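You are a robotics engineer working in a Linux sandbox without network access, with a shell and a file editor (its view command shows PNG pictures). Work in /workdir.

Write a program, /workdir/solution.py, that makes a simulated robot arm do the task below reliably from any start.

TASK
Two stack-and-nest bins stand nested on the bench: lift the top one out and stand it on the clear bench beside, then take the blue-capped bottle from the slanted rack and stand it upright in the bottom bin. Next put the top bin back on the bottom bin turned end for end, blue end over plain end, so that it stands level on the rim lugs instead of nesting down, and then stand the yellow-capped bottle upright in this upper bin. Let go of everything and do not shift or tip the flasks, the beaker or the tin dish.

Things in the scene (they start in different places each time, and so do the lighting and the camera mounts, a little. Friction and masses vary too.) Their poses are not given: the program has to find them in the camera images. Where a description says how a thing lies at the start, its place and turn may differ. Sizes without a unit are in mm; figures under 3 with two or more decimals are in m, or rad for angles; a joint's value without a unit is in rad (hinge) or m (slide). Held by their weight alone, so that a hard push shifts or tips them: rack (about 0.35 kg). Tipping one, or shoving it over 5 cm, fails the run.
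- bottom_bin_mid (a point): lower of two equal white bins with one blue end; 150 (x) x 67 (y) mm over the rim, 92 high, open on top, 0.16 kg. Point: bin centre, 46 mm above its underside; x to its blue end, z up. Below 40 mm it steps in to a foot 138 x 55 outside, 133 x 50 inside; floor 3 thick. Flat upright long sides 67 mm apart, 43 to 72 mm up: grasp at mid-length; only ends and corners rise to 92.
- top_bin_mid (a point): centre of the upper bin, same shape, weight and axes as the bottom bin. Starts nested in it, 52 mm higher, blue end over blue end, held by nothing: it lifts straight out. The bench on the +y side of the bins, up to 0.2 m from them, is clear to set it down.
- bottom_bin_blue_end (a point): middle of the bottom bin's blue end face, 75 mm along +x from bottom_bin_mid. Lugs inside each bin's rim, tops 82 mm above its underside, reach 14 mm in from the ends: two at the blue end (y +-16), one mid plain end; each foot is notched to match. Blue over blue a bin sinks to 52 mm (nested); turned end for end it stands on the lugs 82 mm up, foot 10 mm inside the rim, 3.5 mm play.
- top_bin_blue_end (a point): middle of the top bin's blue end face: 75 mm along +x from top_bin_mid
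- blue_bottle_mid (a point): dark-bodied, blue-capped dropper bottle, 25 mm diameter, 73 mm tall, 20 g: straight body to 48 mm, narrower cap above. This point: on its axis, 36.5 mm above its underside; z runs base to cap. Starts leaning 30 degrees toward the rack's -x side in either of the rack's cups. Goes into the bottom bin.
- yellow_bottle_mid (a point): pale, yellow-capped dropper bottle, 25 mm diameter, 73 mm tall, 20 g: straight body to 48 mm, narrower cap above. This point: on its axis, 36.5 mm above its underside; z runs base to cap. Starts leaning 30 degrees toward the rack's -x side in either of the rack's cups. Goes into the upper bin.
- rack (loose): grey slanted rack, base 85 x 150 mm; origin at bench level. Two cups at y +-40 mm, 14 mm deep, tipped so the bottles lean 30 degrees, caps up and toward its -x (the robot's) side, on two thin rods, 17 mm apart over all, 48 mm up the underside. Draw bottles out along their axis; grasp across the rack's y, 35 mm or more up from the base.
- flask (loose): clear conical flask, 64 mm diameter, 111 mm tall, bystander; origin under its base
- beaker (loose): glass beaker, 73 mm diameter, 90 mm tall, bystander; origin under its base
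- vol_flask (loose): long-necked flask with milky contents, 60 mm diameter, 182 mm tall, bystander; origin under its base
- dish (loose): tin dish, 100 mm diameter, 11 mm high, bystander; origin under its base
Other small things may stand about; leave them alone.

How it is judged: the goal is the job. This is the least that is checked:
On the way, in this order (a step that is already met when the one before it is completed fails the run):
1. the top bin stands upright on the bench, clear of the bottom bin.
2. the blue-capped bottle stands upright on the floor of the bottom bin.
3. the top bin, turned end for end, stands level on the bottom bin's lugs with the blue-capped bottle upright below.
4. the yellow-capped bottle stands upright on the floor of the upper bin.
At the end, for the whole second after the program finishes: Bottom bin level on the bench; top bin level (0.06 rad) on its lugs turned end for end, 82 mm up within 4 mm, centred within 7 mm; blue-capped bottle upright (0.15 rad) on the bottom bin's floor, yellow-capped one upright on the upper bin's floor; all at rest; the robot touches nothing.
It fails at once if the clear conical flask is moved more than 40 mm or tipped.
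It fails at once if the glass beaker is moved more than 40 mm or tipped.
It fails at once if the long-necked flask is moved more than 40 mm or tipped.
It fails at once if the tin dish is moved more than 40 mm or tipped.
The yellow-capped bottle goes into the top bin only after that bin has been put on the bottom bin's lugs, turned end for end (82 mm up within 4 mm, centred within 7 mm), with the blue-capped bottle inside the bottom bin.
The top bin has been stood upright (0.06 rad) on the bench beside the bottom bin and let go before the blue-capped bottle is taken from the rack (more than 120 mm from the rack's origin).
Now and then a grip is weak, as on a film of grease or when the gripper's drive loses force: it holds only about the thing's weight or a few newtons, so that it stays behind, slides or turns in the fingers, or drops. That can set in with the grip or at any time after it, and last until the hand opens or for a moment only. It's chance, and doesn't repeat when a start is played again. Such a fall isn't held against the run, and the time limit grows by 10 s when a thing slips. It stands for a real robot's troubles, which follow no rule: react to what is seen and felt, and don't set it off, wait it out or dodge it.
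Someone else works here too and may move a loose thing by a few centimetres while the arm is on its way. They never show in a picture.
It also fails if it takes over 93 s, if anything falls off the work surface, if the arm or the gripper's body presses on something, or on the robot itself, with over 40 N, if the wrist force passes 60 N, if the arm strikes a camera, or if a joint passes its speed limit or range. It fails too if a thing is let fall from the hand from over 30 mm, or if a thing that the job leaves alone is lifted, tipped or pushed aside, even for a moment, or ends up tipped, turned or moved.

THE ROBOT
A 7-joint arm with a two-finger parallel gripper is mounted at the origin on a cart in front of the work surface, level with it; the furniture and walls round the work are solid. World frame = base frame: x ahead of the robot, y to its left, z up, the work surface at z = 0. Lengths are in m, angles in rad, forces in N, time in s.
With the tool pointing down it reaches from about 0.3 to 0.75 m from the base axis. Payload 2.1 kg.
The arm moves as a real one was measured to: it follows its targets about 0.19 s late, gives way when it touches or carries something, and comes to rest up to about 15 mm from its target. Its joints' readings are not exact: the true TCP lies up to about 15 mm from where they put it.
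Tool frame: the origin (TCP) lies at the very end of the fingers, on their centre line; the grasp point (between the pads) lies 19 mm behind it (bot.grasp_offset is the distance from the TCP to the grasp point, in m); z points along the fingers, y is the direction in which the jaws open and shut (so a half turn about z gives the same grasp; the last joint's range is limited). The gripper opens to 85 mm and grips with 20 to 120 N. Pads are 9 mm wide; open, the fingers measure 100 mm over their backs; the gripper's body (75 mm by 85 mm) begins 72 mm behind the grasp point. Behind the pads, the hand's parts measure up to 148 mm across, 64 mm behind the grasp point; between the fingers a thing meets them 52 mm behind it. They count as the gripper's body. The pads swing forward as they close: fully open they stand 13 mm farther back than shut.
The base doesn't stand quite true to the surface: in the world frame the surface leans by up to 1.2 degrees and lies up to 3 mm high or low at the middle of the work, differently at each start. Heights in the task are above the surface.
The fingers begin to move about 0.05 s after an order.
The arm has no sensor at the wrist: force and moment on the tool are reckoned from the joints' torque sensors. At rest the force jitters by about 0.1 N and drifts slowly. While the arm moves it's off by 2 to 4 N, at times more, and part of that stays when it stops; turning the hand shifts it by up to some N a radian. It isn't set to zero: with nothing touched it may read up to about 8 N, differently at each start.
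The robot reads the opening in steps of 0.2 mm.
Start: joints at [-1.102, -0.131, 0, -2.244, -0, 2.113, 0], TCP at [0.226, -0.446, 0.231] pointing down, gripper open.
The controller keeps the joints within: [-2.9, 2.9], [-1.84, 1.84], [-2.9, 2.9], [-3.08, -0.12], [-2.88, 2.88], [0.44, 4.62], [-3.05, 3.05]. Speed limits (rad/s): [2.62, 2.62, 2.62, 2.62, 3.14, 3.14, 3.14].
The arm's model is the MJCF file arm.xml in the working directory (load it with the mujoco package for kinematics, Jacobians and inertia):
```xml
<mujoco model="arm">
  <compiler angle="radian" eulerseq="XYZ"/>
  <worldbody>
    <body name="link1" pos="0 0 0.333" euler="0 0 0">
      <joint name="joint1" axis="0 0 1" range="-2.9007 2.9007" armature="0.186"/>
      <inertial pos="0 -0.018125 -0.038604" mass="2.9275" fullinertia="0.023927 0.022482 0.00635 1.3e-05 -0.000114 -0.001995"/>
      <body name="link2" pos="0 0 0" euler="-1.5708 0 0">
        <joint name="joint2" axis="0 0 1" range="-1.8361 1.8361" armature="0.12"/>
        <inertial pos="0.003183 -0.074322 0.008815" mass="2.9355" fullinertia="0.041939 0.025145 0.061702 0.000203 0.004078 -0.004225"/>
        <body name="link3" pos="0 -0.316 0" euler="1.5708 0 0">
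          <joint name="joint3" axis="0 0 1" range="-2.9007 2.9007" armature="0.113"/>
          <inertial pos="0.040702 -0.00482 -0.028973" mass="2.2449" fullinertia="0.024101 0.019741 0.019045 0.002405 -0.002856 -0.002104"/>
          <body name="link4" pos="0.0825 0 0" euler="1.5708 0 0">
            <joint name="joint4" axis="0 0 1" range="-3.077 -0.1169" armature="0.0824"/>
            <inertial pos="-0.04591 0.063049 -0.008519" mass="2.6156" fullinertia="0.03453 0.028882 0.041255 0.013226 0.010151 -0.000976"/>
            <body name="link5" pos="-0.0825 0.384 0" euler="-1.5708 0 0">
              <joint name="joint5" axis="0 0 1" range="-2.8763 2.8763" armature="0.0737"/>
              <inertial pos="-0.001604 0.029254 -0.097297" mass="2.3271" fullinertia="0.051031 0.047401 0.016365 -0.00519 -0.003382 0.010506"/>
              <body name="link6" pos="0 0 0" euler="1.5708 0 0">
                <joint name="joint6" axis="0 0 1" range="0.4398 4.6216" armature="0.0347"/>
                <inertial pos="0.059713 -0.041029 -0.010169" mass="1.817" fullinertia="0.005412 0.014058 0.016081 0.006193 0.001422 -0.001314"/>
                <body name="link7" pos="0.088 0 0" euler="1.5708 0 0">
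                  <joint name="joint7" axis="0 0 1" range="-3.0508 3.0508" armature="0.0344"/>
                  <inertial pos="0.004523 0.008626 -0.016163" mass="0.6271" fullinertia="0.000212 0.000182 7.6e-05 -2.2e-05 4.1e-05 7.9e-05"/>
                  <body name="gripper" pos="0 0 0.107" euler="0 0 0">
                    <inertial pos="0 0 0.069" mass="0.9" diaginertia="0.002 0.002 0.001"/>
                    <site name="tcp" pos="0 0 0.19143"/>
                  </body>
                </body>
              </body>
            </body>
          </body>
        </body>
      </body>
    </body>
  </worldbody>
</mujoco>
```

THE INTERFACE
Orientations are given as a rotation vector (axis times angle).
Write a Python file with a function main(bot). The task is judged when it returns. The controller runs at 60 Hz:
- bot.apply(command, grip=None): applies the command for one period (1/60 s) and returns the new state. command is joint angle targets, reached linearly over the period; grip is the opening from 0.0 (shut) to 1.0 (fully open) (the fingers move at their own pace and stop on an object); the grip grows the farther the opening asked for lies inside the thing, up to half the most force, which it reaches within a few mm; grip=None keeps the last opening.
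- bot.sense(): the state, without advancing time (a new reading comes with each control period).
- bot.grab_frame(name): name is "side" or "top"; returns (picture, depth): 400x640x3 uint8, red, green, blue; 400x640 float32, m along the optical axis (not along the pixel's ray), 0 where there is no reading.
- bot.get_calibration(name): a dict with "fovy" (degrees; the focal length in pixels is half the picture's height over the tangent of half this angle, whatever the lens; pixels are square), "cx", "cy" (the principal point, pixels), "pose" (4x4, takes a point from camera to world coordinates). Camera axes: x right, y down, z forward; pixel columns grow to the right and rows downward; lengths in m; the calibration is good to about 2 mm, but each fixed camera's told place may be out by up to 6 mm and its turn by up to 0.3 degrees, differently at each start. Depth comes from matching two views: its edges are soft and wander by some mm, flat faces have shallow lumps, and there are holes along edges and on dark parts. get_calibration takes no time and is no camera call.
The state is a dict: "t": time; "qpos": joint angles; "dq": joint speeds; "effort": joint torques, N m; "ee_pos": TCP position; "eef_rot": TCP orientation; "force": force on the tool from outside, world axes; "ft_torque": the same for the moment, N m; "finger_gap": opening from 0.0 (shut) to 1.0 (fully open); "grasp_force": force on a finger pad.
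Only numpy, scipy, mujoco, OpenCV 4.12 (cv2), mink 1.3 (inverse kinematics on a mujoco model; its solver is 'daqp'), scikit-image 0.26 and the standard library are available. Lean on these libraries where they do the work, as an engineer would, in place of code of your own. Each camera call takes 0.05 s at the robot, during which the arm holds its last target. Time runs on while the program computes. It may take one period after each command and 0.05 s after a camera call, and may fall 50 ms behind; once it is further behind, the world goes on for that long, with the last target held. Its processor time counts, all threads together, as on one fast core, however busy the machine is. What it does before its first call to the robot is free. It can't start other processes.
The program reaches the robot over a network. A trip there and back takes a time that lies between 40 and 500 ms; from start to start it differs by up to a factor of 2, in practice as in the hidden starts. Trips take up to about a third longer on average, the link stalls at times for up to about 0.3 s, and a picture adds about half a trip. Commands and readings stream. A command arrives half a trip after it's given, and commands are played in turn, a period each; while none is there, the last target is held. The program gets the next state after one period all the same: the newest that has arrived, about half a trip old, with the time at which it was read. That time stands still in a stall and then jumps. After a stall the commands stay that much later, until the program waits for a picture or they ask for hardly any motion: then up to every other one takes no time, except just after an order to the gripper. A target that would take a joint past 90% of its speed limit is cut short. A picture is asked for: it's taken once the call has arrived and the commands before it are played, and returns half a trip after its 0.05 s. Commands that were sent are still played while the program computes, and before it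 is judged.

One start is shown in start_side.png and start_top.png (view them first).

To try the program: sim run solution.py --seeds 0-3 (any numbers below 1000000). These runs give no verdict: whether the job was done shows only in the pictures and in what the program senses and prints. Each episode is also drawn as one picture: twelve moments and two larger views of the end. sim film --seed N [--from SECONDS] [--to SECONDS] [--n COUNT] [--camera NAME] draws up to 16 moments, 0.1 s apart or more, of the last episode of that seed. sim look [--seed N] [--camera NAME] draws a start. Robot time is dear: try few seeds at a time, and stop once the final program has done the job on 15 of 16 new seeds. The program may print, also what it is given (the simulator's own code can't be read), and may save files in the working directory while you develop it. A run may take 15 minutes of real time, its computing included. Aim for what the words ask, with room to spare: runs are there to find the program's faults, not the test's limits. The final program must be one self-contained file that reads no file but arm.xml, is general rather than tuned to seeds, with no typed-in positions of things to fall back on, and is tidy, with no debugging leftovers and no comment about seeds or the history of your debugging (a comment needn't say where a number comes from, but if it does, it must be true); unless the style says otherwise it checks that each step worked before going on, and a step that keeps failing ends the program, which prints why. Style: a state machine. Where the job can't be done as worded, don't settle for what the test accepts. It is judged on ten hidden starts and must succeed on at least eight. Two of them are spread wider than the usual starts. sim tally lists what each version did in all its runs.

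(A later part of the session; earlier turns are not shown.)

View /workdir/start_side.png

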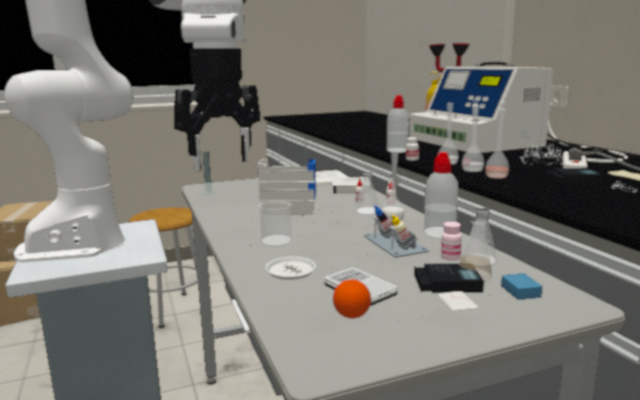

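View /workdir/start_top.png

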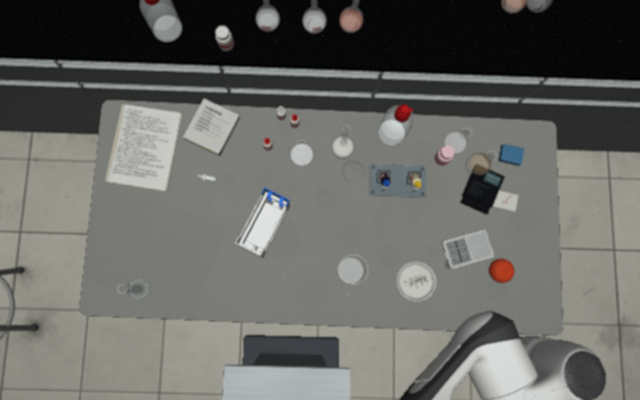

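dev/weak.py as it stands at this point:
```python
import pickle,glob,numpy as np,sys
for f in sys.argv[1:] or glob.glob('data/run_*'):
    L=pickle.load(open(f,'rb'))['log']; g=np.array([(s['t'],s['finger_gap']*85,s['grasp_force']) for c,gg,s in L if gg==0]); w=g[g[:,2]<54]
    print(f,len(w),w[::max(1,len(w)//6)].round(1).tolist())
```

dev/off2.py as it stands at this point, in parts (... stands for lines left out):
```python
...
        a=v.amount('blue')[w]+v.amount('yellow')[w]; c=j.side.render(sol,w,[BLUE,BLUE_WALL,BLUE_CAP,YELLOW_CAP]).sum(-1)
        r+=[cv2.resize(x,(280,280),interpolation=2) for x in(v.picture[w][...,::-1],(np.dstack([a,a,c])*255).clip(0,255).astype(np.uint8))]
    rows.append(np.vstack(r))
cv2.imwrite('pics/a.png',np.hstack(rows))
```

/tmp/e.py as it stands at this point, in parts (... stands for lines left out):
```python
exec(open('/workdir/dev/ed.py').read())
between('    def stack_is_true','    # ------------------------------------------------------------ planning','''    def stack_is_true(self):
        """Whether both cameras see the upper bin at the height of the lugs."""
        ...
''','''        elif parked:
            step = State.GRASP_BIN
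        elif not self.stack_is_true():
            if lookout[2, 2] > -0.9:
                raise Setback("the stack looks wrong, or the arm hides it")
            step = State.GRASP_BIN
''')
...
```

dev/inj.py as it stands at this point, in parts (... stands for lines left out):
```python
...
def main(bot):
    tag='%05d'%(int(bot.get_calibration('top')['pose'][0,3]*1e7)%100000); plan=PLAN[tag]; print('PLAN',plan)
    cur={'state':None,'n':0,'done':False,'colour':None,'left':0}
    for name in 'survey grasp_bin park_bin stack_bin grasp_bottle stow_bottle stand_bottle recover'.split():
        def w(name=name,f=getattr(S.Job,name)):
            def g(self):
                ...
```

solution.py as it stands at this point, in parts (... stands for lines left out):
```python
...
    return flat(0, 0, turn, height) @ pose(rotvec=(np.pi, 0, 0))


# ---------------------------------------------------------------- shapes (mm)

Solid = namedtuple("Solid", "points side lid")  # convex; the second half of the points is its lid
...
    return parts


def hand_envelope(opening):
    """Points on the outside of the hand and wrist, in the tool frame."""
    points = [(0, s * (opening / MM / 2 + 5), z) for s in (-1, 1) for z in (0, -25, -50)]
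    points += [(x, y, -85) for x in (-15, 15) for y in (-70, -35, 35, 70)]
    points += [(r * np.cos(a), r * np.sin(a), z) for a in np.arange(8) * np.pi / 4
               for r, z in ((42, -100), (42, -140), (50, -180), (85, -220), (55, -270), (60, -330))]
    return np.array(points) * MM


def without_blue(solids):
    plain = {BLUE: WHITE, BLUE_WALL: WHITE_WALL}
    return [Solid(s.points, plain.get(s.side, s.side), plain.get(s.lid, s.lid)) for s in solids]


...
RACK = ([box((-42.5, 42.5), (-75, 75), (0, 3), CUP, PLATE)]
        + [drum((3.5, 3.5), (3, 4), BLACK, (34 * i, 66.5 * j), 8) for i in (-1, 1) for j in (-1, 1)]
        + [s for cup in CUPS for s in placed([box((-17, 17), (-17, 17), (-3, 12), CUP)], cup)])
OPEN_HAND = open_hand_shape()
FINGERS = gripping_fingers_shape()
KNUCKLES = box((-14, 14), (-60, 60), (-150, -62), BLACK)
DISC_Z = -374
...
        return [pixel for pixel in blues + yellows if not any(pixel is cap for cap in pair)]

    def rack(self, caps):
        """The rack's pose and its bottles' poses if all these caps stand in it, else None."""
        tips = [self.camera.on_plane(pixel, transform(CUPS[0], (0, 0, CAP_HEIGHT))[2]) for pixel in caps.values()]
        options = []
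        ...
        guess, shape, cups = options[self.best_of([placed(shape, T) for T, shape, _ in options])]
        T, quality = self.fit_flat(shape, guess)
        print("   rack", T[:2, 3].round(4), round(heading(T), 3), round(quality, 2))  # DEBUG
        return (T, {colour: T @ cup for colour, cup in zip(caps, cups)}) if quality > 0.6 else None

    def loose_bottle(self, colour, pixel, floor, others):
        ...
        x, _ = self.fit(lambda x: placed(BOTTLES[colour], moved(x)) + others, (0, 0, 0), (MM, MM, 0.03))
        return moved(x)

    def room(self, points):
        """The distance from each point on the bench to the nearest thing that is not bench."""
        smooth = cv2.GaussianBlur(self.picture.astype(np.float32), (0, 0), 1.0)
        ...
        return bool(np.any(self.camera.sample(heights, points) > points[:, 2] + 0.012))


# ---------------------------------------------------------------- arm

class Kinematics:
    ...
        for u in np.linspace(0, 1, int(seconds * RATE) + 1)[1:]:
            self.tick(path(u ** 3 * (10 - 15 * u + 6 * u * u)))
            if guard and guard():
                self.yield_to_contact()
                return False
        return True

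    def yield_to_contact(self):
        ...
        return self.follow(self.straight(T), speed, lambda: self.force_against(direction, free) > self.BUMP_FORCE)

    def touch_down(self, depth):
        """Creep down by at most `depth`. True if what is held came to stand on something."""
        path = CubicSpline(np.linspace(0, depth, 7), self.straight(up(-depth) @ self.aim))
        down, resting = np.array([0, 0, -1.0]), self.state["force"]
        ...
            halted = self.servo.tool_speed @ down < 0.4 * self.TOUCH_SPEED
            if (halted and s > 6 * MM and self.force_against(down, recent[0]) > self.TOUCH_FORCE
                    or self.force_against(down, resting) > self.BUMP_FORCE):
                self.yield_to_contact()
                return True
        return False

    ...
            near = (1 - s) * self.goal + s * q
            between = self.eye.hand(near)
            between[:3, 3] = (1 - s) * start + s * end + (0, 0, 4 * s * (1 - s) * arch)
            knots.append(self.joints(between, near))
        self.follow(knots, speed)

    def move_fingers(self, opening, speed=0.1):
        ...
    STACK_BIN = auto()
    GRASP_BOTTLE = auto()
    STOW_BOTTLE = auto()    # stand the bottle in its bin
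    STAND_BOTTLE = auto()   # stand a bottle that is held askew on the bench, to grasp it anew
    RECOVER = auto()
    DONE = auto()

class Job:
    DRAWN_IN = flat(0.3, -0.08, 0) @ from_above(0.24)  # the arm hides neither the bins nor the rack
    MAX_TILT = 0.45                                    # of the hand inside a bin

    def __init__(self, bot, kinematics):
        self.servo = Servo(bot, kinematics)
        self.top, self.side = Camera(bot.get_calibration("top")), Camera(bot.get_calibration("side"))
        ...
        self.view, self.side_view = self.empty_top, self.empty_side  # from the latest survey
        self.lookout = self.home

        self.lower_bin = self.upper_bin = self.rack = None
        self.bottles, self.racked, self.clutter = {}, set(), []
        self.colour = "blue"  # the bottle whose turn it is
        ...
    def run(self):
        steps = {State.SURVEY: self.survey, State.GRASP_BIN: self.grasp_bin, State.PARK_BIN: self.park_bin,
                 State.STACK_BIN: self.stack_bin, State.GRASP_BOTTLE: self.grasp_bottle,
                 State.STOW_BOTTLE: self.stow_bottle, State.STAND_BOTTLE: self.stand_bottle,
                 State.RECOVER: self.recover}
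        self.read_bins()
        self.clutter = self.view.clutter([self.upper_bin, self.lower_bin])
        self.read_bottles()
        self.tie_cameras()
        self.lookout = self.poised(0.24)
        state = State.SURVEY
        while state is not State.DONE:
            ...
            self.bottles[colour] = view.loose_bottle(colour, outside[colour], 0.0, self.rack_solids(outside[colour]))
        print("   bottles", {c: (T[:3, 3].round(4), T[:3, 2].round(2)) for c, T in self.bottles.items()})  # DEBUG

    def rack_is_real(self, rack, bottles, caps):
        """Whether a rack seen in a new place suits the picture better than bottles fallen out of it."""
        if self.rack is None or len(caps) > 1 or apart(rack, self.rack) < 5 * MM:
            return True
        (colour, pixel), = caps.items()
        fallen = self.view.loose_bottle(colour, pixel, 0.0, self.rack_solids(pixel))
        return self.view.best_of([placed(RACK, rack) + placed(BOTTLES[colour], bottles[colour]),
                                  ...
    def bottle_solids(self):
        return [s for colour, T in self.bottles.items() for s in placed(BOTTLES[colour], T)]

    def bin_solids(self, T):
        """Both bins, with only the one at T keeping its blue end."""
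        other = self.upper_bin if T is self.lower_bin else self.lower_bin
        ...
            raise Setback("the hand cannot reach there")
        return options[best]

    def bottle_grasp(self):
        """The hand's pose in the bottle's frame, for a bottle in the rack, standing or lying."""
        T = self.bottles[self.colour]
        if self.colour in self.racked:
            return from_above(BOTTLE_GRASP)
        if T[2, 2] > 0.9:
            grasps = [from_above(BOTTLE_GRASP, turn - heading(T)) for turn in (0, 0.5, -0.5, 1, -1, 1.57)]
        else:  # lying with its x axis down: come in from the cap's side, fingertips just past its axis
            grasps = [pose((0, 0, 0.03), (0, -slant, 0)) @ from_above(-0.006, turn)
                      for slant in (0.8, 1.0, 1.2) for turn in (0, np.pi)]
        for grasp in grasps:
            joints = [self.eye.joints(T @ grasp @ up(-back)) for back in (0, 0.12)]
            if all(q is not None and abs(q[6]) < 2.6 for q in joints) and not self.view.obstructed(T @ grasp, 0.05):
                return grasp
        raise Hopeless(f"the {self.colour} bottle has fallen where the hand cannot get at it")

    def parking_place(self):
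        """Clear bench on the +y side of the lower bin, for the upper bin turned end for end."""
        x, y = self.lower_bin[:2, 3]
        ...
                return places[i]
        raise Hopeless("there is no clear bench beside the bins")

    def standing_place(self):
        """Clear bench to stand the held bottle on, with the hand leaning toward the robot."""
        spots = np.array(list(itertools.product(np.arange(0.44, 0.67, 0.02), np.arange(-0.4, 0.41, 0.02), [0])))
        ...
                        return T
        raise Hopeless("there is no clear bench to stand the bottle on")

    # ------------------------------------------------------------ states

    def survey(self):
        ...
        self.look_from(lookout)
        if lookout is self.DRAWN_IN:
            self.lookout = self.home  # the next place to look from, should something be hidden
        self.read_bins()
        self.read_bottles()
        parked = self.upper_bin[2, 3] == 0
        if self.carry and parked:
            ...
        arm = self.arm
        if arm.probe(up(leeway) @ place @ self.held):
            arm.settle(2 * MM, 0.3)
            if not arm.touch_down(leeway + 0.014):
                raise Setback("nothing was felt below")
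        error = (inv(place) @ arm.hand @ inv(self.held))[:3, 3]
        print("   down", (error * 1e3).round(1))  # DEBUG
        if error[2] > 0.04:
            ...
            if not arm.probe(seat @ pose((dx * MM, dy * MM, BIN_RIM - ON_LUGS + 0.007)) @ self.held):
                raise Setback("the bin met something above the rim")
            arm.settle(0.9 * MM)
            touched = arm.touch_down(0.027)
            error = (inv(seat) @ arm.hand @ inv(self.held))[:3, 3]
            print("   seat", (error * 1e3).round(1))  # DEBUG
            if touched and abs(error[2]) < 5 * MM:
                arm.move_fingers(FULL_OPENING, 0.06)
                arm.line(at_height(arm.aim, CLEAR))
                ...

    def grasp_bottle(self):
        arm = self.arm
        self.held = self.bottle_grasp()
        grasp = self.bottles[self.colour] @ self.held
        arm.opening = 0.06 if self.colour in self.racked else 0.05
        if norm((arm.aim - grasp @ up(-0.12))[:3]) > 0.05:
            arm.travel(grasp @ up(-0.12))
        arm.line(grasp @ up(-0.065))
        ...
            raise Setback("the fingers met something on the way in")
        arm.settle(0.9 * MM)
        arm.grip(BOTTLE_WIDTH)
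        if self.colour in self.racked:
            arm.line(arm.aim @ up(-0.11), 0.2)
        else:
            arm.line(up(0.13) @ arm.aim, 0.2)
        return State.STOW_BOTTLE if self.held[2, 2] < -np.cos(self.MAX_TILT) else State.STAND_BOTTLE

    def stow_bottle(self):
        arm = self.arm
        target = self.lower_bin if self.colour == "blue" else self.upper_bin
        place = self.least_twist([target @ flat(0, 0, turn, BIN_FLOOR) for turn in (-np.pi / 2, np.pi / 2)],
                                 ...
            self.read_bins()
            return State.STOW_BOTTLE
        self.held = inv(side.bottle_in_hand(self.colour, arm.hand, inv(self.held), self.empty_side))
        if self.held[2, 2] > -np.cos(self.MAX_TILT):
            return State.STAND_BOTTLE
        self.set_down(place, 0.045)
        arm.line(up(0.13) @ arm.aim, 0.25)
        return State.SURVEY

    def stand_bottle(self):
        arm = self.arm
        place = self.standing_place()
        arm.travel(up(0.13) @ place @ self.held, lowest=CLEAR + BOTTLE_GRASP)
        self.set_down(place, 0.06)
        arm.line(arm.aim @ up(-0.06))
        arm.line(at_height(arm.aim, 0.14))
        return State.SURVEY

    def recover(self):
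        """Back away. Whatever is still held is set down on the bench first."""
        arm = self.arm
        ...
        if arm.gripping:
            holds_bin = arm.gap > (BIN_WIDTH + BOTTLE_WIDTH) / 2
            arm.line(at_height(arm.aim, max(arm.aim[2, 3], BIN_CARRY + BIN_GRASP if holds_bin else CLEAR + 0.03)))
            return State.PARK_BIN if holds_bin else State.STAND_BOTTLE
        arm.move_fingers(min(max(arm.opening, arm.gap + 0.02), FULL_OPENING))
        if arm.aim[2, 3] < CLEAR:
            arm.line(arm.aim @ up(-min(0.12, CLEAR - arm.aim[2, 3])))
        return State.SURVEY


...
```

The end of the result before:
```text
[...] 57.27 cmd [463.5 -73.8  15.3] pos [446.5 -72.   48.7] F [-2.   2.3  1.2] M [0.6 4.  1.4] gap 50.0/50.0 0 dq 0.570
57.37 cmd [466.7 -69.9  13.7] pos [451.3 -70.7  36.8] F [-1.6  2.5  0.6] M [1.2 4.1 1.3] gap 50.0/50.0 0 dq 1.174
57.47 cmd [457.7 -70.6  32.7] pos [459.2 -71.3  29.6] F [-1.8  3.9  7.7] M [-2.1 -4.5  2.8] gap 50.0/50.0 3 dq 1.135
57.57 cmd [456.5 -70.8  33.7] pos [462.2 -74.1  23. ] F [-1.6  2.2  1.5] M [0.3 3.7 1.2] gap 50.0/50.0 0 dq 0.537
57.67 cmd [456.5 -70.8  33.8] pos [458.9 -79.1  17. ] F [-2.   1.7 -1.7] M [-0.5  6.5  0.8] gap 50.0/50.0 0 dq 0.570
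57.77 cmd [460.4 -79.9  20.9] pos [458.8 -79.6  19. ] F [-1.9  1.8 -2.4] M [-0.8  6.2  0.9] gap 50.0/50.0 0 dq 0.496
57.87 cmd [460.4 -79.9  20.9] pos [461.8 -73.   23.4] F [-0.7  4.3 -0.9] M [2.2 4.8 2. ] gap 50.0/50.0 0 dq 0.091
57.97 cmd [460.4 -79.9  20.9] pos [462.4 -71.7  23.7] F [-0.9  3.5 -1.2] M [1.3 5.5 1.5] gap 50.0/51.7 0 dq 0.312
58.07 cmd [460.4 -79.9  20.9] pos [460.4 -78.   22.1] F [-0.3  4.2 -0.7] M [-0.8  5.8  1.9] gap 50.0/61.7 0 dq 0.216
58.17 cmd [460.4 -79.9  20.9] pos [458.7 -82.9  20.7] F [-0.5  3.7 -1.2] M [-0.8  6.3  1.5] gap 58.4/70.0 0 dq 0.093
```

View /workdir/pics/part_3_8.png

View /workdir/pics/part_4_11.png

View /workdir/pics/top.png

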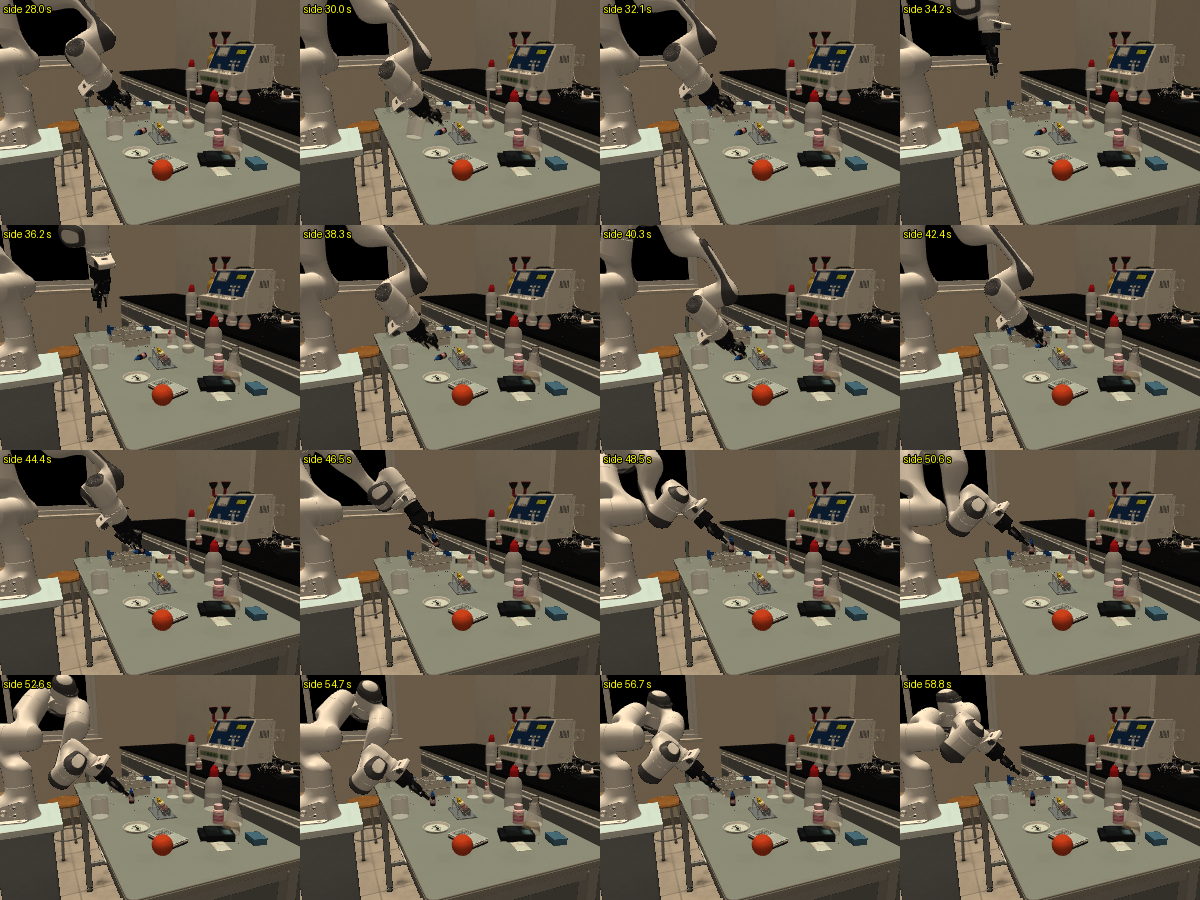

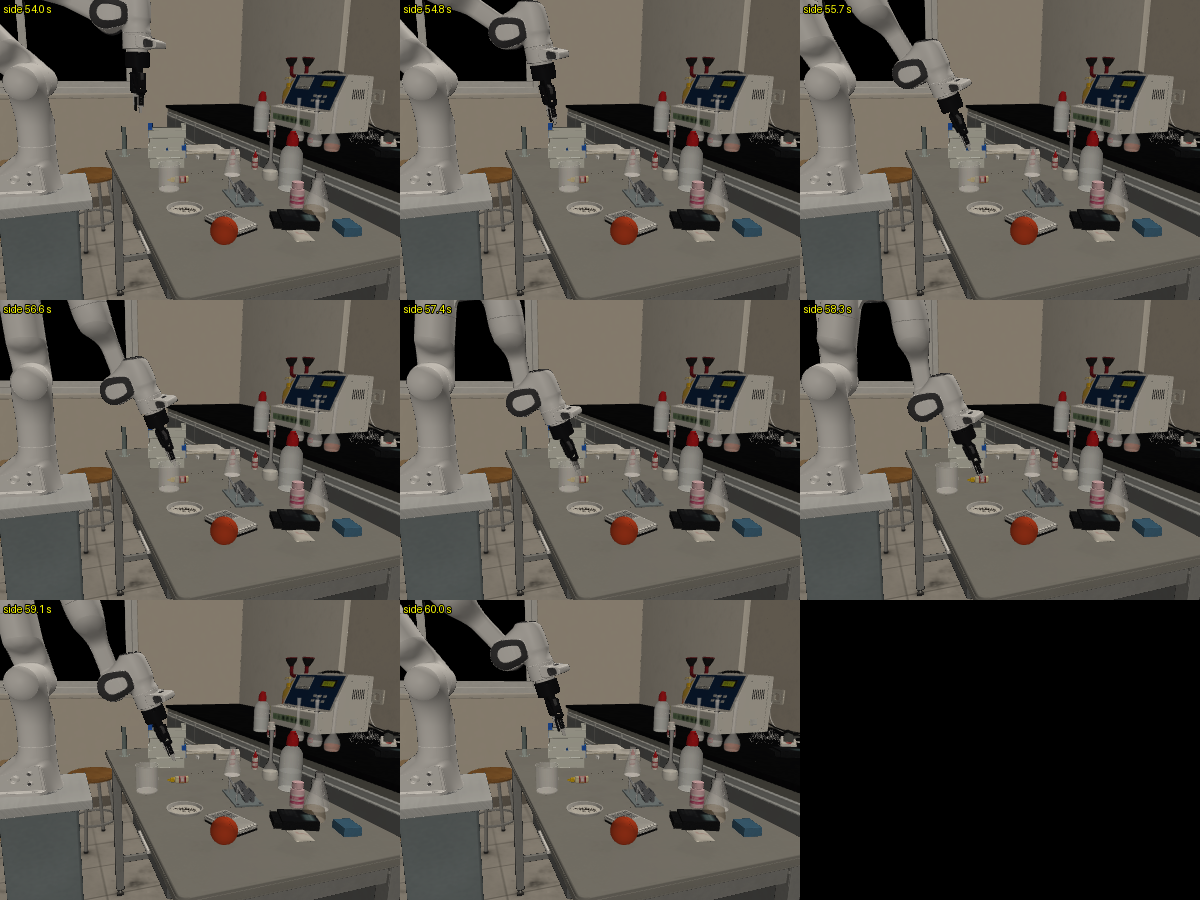

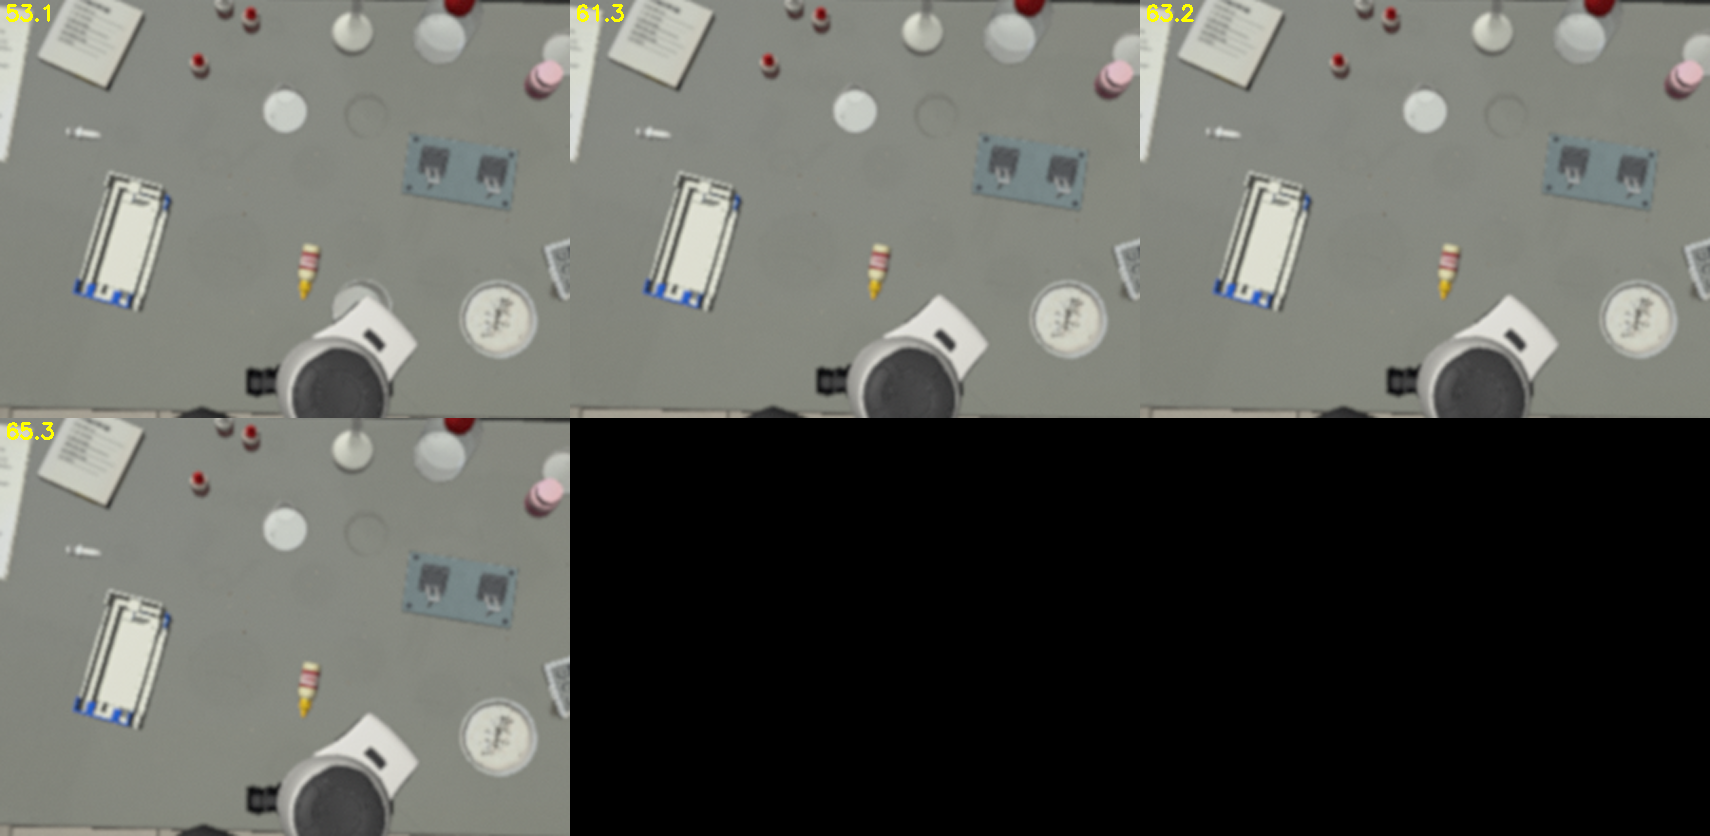

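```bash
cd /workdir && python dev/weak.py 2>&1 | tail -20; python - <<'EOF'
exec(open('dev/rp.py').read())
import io,contextlib
o=[]
for tag in '51499 35901 67586 12095'.split():
  R=load(tag); j=Job(B(R),Kinematics()); v=j.empty_top; w=np.s_[100:330,130:520]
  h=cv2.applyColorMap((np.clip(np.nan_to_num(v.height,nan=-1)/.2+.05,0,1)*255).astype(np.uint8),cv2.COLORMAP_TURBO); h[np.isnan(v.height)]=0
  sm=cv2.GaussianBlur(v.picture.astype(np.float32),(0,0),1.0); d=np.abs(sm-v.bench_colour).max(-1)
  m=np.dstack([d>12,d>20,d>30]).astype(np.uint8)*255
  o.append(np.hstack([v.picture[w][...,::-1],h[w],m[w]]))
print(j.top.pose[:3,3],j.top.focal,j.side.pose[:3,3])
cv2.imwrite('pics/a.png',cv2.resize(np.vstack(o),None,fx=1.5,fy=1.5))
EOF
```

View /workdir/pics/a.png

```text
data/run_90337.pkl 0 []
data/run_96453.pkl 0 []
data/run_61586.pkl 33 [[21.6, 32.0, 0.0], [21.7, 31.5, 0.0], [21.8, 19.9, 0.0], [21.9, 7.5, 0.0], [22.0, 0.0, 0.0], [22.1, 0.0, 0.0], [22.1, 0.0, 0.0]]
data/run_93548.pkl 51 [[7.2, 74.0, 0.0], [7.4, 68.1, 0.0], [7.5, 48.3, 0.0], [7.6, 28.2, 0.0], [7.8, 8.4, 0.0], [7.9, 0.0, 0.0], [8.0, 0.0, 0.0]]
data/run_20397.pkl 433 [[47.2, 22.3, 34.6], [48.4, 22.6, 26.7], [49.6, 22.6, 26.7], [50.9, 22.6, 26.7], [52.2, 22.6, 26.7], [53.4, 22.6, 26.7], [54.6, 22.4, 26.7]]
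data/run_15636.pkl 0 []
data/run_64136.pkl 0 []
data/run_51499.pkl 48 [[48.4, 21.6, 51.3], [50.3, 32.0, 0.0], [50.4, 32.0, 0.0], [50.6, 21.1, 0.0], [50.7, 1.4, 0.0], [50.8, 0.0, 0.0]]
data/run_41280.pkl 0 []
data/run_35901.pkl 0 []
data/run_67586.pkl 0 []
data/run_12095.pkl 11 [[39.4, 22.6, 31.6], [39.4, 23.3, 17.8], [39.4, 23.8, 10.8], [39.4, 24.1, 4.7], [39.4, 24.1, 4.2], [39.4, 24.3, 2.6], [39.5, 24.3, 1.9], [39.5, 24.3, 1.8], [39.5, 24.3, 1.8], [39.5, 24.3, 1.4], [39.5, 22.4, 31.2]]
[ 0.36051107 -0.01795043  1.37876359] 537.0180440006912 [ 0.09637136 -1.22642011  0.40867592]
```

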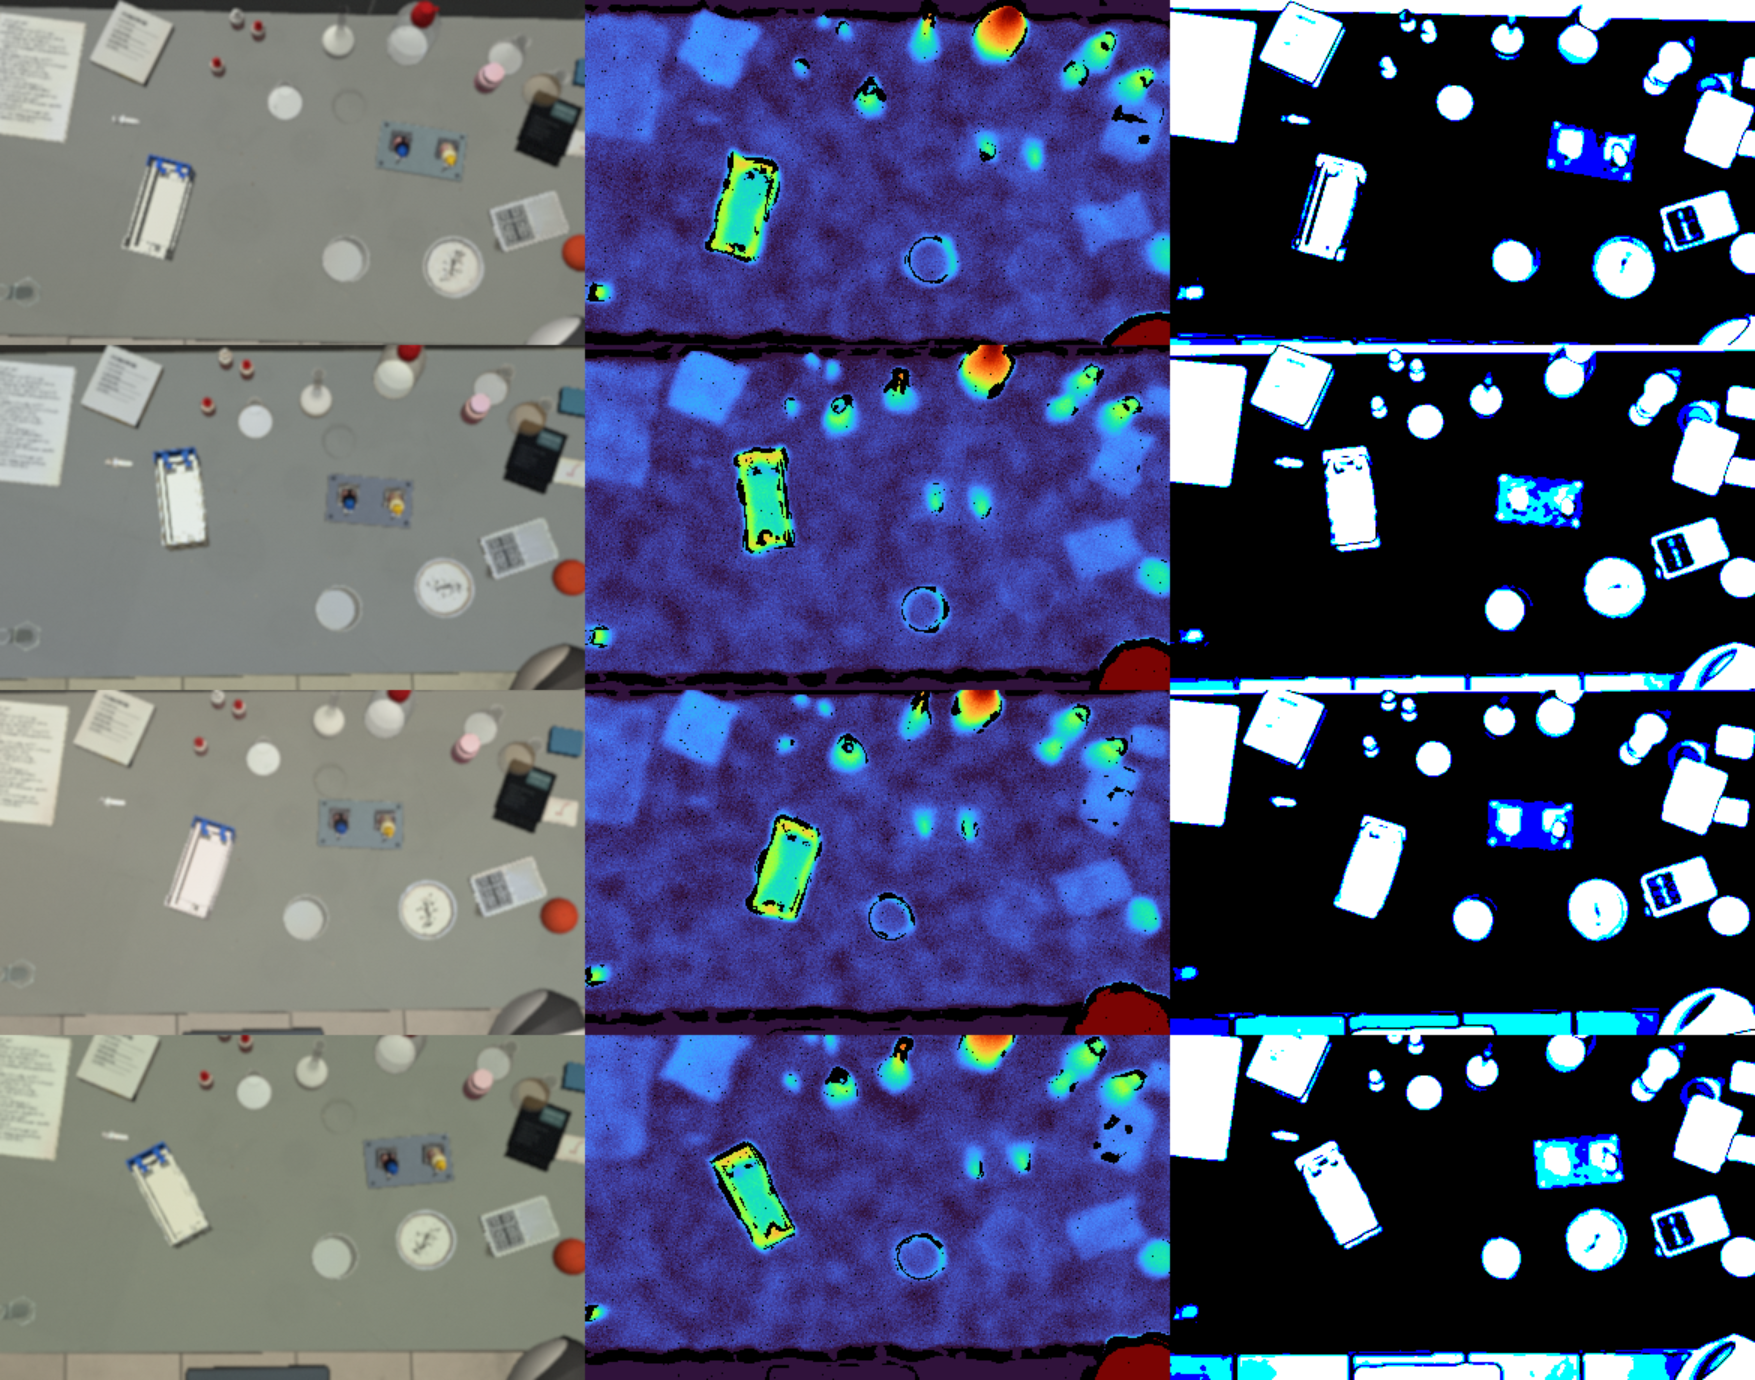

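```bash
cd /workdir && cat > /tmp/e.py <<'EOF'
exec(open('/workdir/dev/ed.py').read())
rep('''# ---------------------------------------------------------------- shapes (mm)''','''def across(slant):
    """The hand's pose in a bottle's frame when it grasps the body at a slant to the axis."""
    return pose((0, 0, 0.03), (0, slant, 0)) @ from_above(-0.008)


def slant_of(hand):
    return np.arctan2(-hand[0, 2], -hand[2, 2])


# ---------------------------------------------------------------- shapes (mm)''')
between('def hand_envelope','def without_blue','''def hand_envelope(opening):
    """Points in and on the hand and wrist, in the tool frame."""
    fingers, knuckles = opening / MM / 2 + 8, 44 + 0.35 * opening / MM
    points = [*itertools.product((-9, 9), np.linspace(-fingers, fingers, 5), np.linspace(-80, 0, 5)),
              *itertools.product((-18, 0, 18), np.linspace(-knuckles, knuckles, 9), (-83, -110, -135))]
    points += [(r * np.cos(a), r * np.sin(a), z) for a in np.arange(16) * np.pi / 8
               for radius, z in ((42, -91), (42, -120), (42, -150), (50, -180), (85, -205), (85, -235), (55, -270))
               for r in (radius / 2, radius)]
    return np.array(points) * MM


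''')
rep('''OPEN_HAND = open_hand_shape()
''','''BIN_BULK = [box((-75, 75), (-34, 34), (0, 92), WHITE)]
BOTTLE_BULK = [drum((13, 13), (0, 73), WHITE)]
RACK_BULK = [RACK[0]] + [box((-40, 25), (y - 17, y + 17), (0, 60), CUP) for y in (-40, 40)]
OPEN_HAND = open_hand_shape()
''')
between('    def room(self, points)','# ---------------------------------------------------------------- arm','''    def taken(self):
        """The mask of all that is not bench."""
        smooth = cv2.GaussianBlur(self.picture.astype(np.float32), (0, 0), 1.0)
        return (np.abs(smooth - self.bench_colour).max(-1) > 30) | (np.abs(self.height) > 0.02)

    def room(self, points):
        """The distance from each point on the bench to the nearest thing that is not bench."""
        pixels = cv2.distanceTransform((~self.taken()).astype(np.uint8), cv2.DIST_L2, 3)
        return self.camera.sample(pixels, points) * self.camera.pose[2, 3] / self.camera.focal

    def bystanders(self, known):
        """The mask of the things on the bench other than the known solids."""
        explained = np.any([self.camera.outline(s.points) for s in known], axis=0).astype(np.uint8)
        return self.taken() & self.usable & (cv2.dilate(explained, np.ones((11, 11), np.uint8)) == 0)


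class Obstacles:
    """How high things stand on the bench. Glass hardly shows in the depth, so every bystander counts as tall."""

    def __init__(self, camera, bystanders, known):
        heights = [camera.outline(s.points * (1, 1, 0)) * s.points[:, 2].max() for s in known]
        self.camera = camera
        self.heights = cv2.dilate(np.max([bystanders * CLEAR, *heights], axis=0), np.ones((3, 3)))

    def touch(self, points):
        heights = self.camera.sample(self.heights, points * (1, 1, 0))
        return bool(np.any((heights > 0) & (heights > points[:, 2])))


''')
rep('''        """The rack's pose and its bottles' poses if all these caps stand in it, else None."""''','''        """The rack's pose, its bottles' poses and the fit's quality, if all these caps could stand in it."""''')
rep('''        return (T, {colour: T @ cup for colour, cup in zip(caps, cups)}) if quality > 0.6 else None''','''        return T, {colour: T @ cup for colour, cup in zip(caps, cups)}, quality''')
between('    def rack_is_real','        (colour, pixel), = caps.items()','''    def rack_is_real(self, rack, bottles, quality, caps):
        """Whether a rack seen in a new place suits the picture better than bottles fallen out of it."""
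        if self.rack is None or apart(rack, self.rack) < 6 * MM:
            return True
        if quality < 0.6 or len(caps) > 1:
            return quality > 0.6
''')
rep('''            knots.append(self.joints(between, near))
''','''            knot = self.eye.joints(between, near)
            knots.append(near if knot is None else knot)
''')
rep('''    STAND_BOTTLE = auto()   # stand a bottle that is held askew on the bench, to grasp it anew''','''    REGRASP = auto()        # put a bottle that is held askew on the bench and take it nearer its axis''')
rep("State.STAND_BOTTLE: self.stand_bottle","State.REGRASP: self.regrasp")
rep('''    MAX_TILT = 0.45                                    # of the hand inside a bin
''','''    MAX_TILT = 0.45                                    # of the hand inside a bin
    NARROW = 0.045                                     # the opening that lets go of a bottle
''')
rep('''        self.tie_cameras()
        self.lookout''','''        self.bystanders = self.view.bystanders(self.bulk())
        self.tie_cameras()
        self.lookout''')
rep("self.lower_bin = self.upper_bin = self.rack = None","self.lower_bin = self.upper_bin = self.rack = self.bystanders = None")
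rep('''    def bin_solids(self, T):''','''    def bulk(self, but=None):
        """Plain solids round the bins, the rack and the bottles."""
        things = [(BIN_BULK, self.lower_bin), (BIN_BULK, self.upper_bin), (RACK_BULK, self.rack)]
        things += [(BOTTLE_BULK, T) for colour, T in self.bottles.items() if colour != but]
        return [s for shape, T in things if T is not None for s in placed(shape, T)]

    def obstacles(self):
        """All that the hand must keep clear of. The first picture shows what the arm hides in the latest."""
        return Obstacles(self.top, self.bystanders | self.view.bystanders(self.bulk()), self.bulk(but=self.colour))

    def bin_solids(self, T):''')
between('    def bottle_grasp','    def parking_place','''    def bottle_grasp(self):
        """The bottle's pose, spun to suit the hand, and the hand's pose in it: in the rack, standing or lying."""
        T = self.bottles[self.colour]
        if self.colour in self.racked:
            return T, from_above(BOTTLE_GRASP)
        if T[2, 2] > 0.9:
            options = [(T @ flat(0, 0, turn - heading(T)), from_above(BOTTLE_GRASP))
                       for turn in (0, 0.5, -0.5, 1, -1, np.pi / 2)]
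        else:  # with its x axis down
            options = [(T, across(-np.pi / 2)), (T @ flat(0, 0, np.pi), across(np.pi / 2))]
        obstacles, envelope = self.obstacles(), hand_envelope(self.NARROW)
        options = [(T, held) for T, held in options if not obstacles.touch(transform(T @ held, envelope))]
        if not options:
            raise Hopeless(f"the {self.colour} bottle has fallen where the hand cannot get at it")
        return self.least_twist(options, lambda option: [option[0] @ option[1]])

''')
between('    def standing_place','    # ------------------------------------------------------------ states','''    def resting_place(self, attitude, grasp):
        """The nearest pose on the bench for the held bottle with room for this grasp and the next.
        The hand leans in the plane of the arm, and the wrist keeps well away from the base."""
        obstacles = self.obstacles()
        envelope, plot = hand_envelope(self.NARROW + 0.01), drum((55, 25), (0, 0), WHITE).points
        spots = [flat(0, 0, azimuth) @ pose((reach, 0, 0))
                 for azimuth in np.arange(-0.8, 0.81, 0.04) for reach in np.arange(0.42, 0.69, 0.02)]
        for spot in sorted(spots, key=lambda spot: apart(spot, self.arm.aim)):
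            hands = [spot @ attitude @ held for held in (self.held, grasp)]
            if (all(0.34 < norm(transform(hand, (0, 0, -0.33))[:2]) < 0.72 for hand in hands)
                    and not obstacles.touch(transform(spot, plot))
                    and not any(obstacles.touch(transform(hand, envelope)) for hand in hands)
                    and all(self.eye.joints(up(dz) @ hand) is not None for hand in hands for dz in (0, 0.12))):
                return spot @ attitude
        raise Hopeless("there is no clear bench to put the bottle on")

''')
rep('''        self.read_bins()
        self.read_bottles()
        parked =''','''        last_seen = self.lower_bin
        self.read_bins()
        self.read_bottles()
        parked =''')
rep('''            if lookout[2, 2] > -0.9:
                raise Setback("the stack looks''','''            self.lower_bin = last_seen
            if lookout[2, 2] > -0.9:
                raise Setback("the stack looks''')
rep('''            if not arm.touch_down(leeway + 0.014):
                raise Setback("nothing was felt below")
''','''            arm.touch_down(leeway + 0.014)  # if nothing is felt, it stands and the fingers slide along it
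''')
rep('''            touched = arm.touch_down(0.027)
''','''            arm.touch_down(0.027)
''')
rep("if touched and abs(error[2]) < 5 * MM:","if error[2] < 5 * MM:")
rep('''        """Creep down by at most `depth`. True if what is held came to stand on something."""''','''        """Creep down, by at most `depth`, until what is held stands on something."""''')
rep('''                self.yield_to_contact()
                return True
        return False
''','''                self.yield_to_contact()
                return
''')
rep('''        self.held = self.bottle_grasp()
        grasp = self.bottles[self.colour] @ self.held
        arm.opening = 0.06 if self.colour in self.racked else 0.05
''','''        bottle, self.held = self.bottle_grasp()
        grasp = bottle @ self.held
        arm.opening = 0.06 if self.colour in self.racked else self.NARROW
''')
between('''        if self.colour in self.racked:
            arm.line(arm.aim @ up(-0.11), 0.2)''','    def stow_bottle','''        arm.line(arm.aim @ up(-0.11), 0.2)
        return self.stow_or_regrasp()

    def stow_or_regrasp(self):
        return State.STOW_BOTTLE if abs(slant_of(self.held)) < self.MAX_TILT else State.REGRASP

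''')
rep('''        if self.held[2, 2] > -np.cos(self.MAX_TILT):
            return State.STAND_BOTTLE
        self.set_down(place, 0.045)''','''        if self.stow_or_regrasp() is State.REGRASP:
            return State.REGRASP
        self.set_down(place, self.NARROW)''')
between('    def stand_bottle','    def recover','''    def regrasp(self):
        arm, slant = self.arm, slant_of(self.held)
        self.count_try((State.REGRASP, self.colour), f"the {self.colour} bottle keeps turning in the fingers")
        if abs(slant) > 1.0:  # the hand cannot lean enough to stand it up: lay it down and take it half way round
            attitude = pose((0, 0, BOTTLE_WIDTH / 2), (0, -np.sign(slant) * np.pi / 2, 0)) @ up(-0.03)
            grasp = across(np.sign(slant) * np.pi / 4)
        else:
            attitude, grasp = np.eye(4), from_above(BOTTLE_GRASP)
        place = self.resting_place(attitude, grasp)
        print("   rest", place[:3, 3].round(3), round(slant, 2))  # DEBUG
        arm.travel(up(0.11) @ place @ self.held, lowest=CLEAR + BOTTLE_GRASP)
        self.set_down(place, self.NARROW)
        self.held = grasp
        arm.line(place @ grasp)
        arm.settle(1.5 * MM, 0.5)
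        arm.grip(BOTTLE_WIDTH)
        arm.line(up(0.11) @ arm.aim)
        return self.stow_or_regrasp()

''')
rep("return State.PARK_BIN if holds_bin else State.STAND_BOTTLE","return State.PARK_BIN if holds_bin else State.REGRASP")
rep('''            arm.line(arm.aim @ up(-min(0.12, CLEAR - arm.aim[2, 3])))
''','''            arm.line(arm.aim @ up(-0.06))
            arm.line(at_height(arm.aim, max(arm.aim[2, 3], CLEAR)))
''')
save()
EOF
python /tmp/e.py; sed -i 's/stand_bottle/regrasp/' dev/inj.py; cat > dev/rt.py <<'EOF'
exec(open('dev/rp.py').read())
import io,contextlib,time
o=[]
for tag in sys.argv[1:]:
  R=load(tag); F=R['fr']
  with contextlib.redirect_stdout(io.StringIO()):
    j=Job(B(R),Kinematics()); j.read_bins(); j.read_bottles(); j.bystanders=j.view.bystanders(j.bulk())
  for col,k in (('blue',3),('yellow',6)):
    T=[x for x in F if x[0]=='top']
    if len(T)<=k: continue
    n,s,f=T[k]; j.view=BenchView(j.top,f,s['qpos']); j.colour=col
    with contextlib.redirect_stdout(io.StringIO()): j.read_bins(); j.read_bottles()
    j.servo.goal=j.eye.joints(flat(.5,-.1,0)@from_above(.13)); out=[]; t=time.time()
    for sg in (1,-1):
      for held,att,g in ((across(sg*np.pi/2),pose((0,0,.0125),(0,-sg*np.pi/2,0))@up(-.03),across(sg*np.pi/4)),(across(sg*np.pi/4),np.eye(4),from_above(.025))):
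        j.held=held
        try:
            p=j.resting_place(att,g); out.append((p[:2,3].round(2).tolist(),[j.eye.joints(p@h).round(1)[3:].tolist() for h in (held,g)]))
        except Hopeless as e: out.append(None)
    print(tag,col,'%.2f'%((time.time()-t)/4),*[x and x[0] for x in out])
    o.append((j.obstacles().heights[90:340,130:520]*1200).astype(np.uint8))
print(*out,sep='\n')
o=o[:12]; o+=[o[0]*0]*(-len(o)%4); cv2.imwrite('pics/a.png',np.vstack([np.hstack(o[i:i+4]) for i in range(0,len(o),4)]))
EOF
python dev/rt.py 67586 64136 96453 41280 15636 12095
```

View /workdir/pics/a.png

```text
67586 blue 0.05 [0.54, 0.4] [0.34, 0.28] [0.32, 0.26] [0.67, 0.14]
67586 yellow 0.05 [0.54, 0.28] [0.38, 0.18] [0.35, 0.17] [0.51, 0.27]
64136 blue 0.05 [0.55, 0.45] [0.33, 0.29] None [0.53, 0.39]
64136 yellow 0.05 [0.55, 0.26] [0.38, 0.18] [0.35, 0.17] [0.52, 0.25]
96453 blue 0.05 [0.54, 0.4] [0.42, -0.03] [0.32, 0.26] [0.53, 0.36]
96453 yellow 0.05 [0.55, 0.26] [0.41, 0.17] [0.38, 0.16] [0.52, 0.25]
41280 blue 0.04 [0.63, 0.03] [0.44, 0.0] [0.41, 0.0] [0.6, 0.02]
41280 yellow 0.04 [0.65, 0.03] [0.44, -0.19] [0.41, 0.0] [0.62, 0.02]
15636 blue 0.05 [0.7, -0.11] [0.33, 0.26] None [0.67, -0.11]
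15636 yellow 0.05 [0.7, -0.11] [0.36, 0.21] [0.34, 0.19] [0.67, -0.11]
12095 blue 0.04 [0.61, 0.0] [0.44, -0.02] [0.41, -0.02] [0.58, 0.0]
12095 yellow 0.04 [0.61, 0.0] [0.44, -0.02] [0.41, -0.02] [0.58, 0.0]
([0.61, 0.0], [[-2.1, -0.0, 2.6, -0.0], [-2.6, -0.0, 4.0, 0.0]])
([0.44, -0.02], [[-1.7, -0.0, 1.6, -0.0], [-2.6, -0.0, 2.7, -0.0]])
([0.41, -0.02], [[-2.6, -0.0, 2.7, -0.0], [-1.7, -0.0, 1.6, -0.0]])
([0.58, 0.0], [[-2.6, -0.0, 3.9, 0.0], [-2.1, -0.0, 2.5, -0.0]])
```

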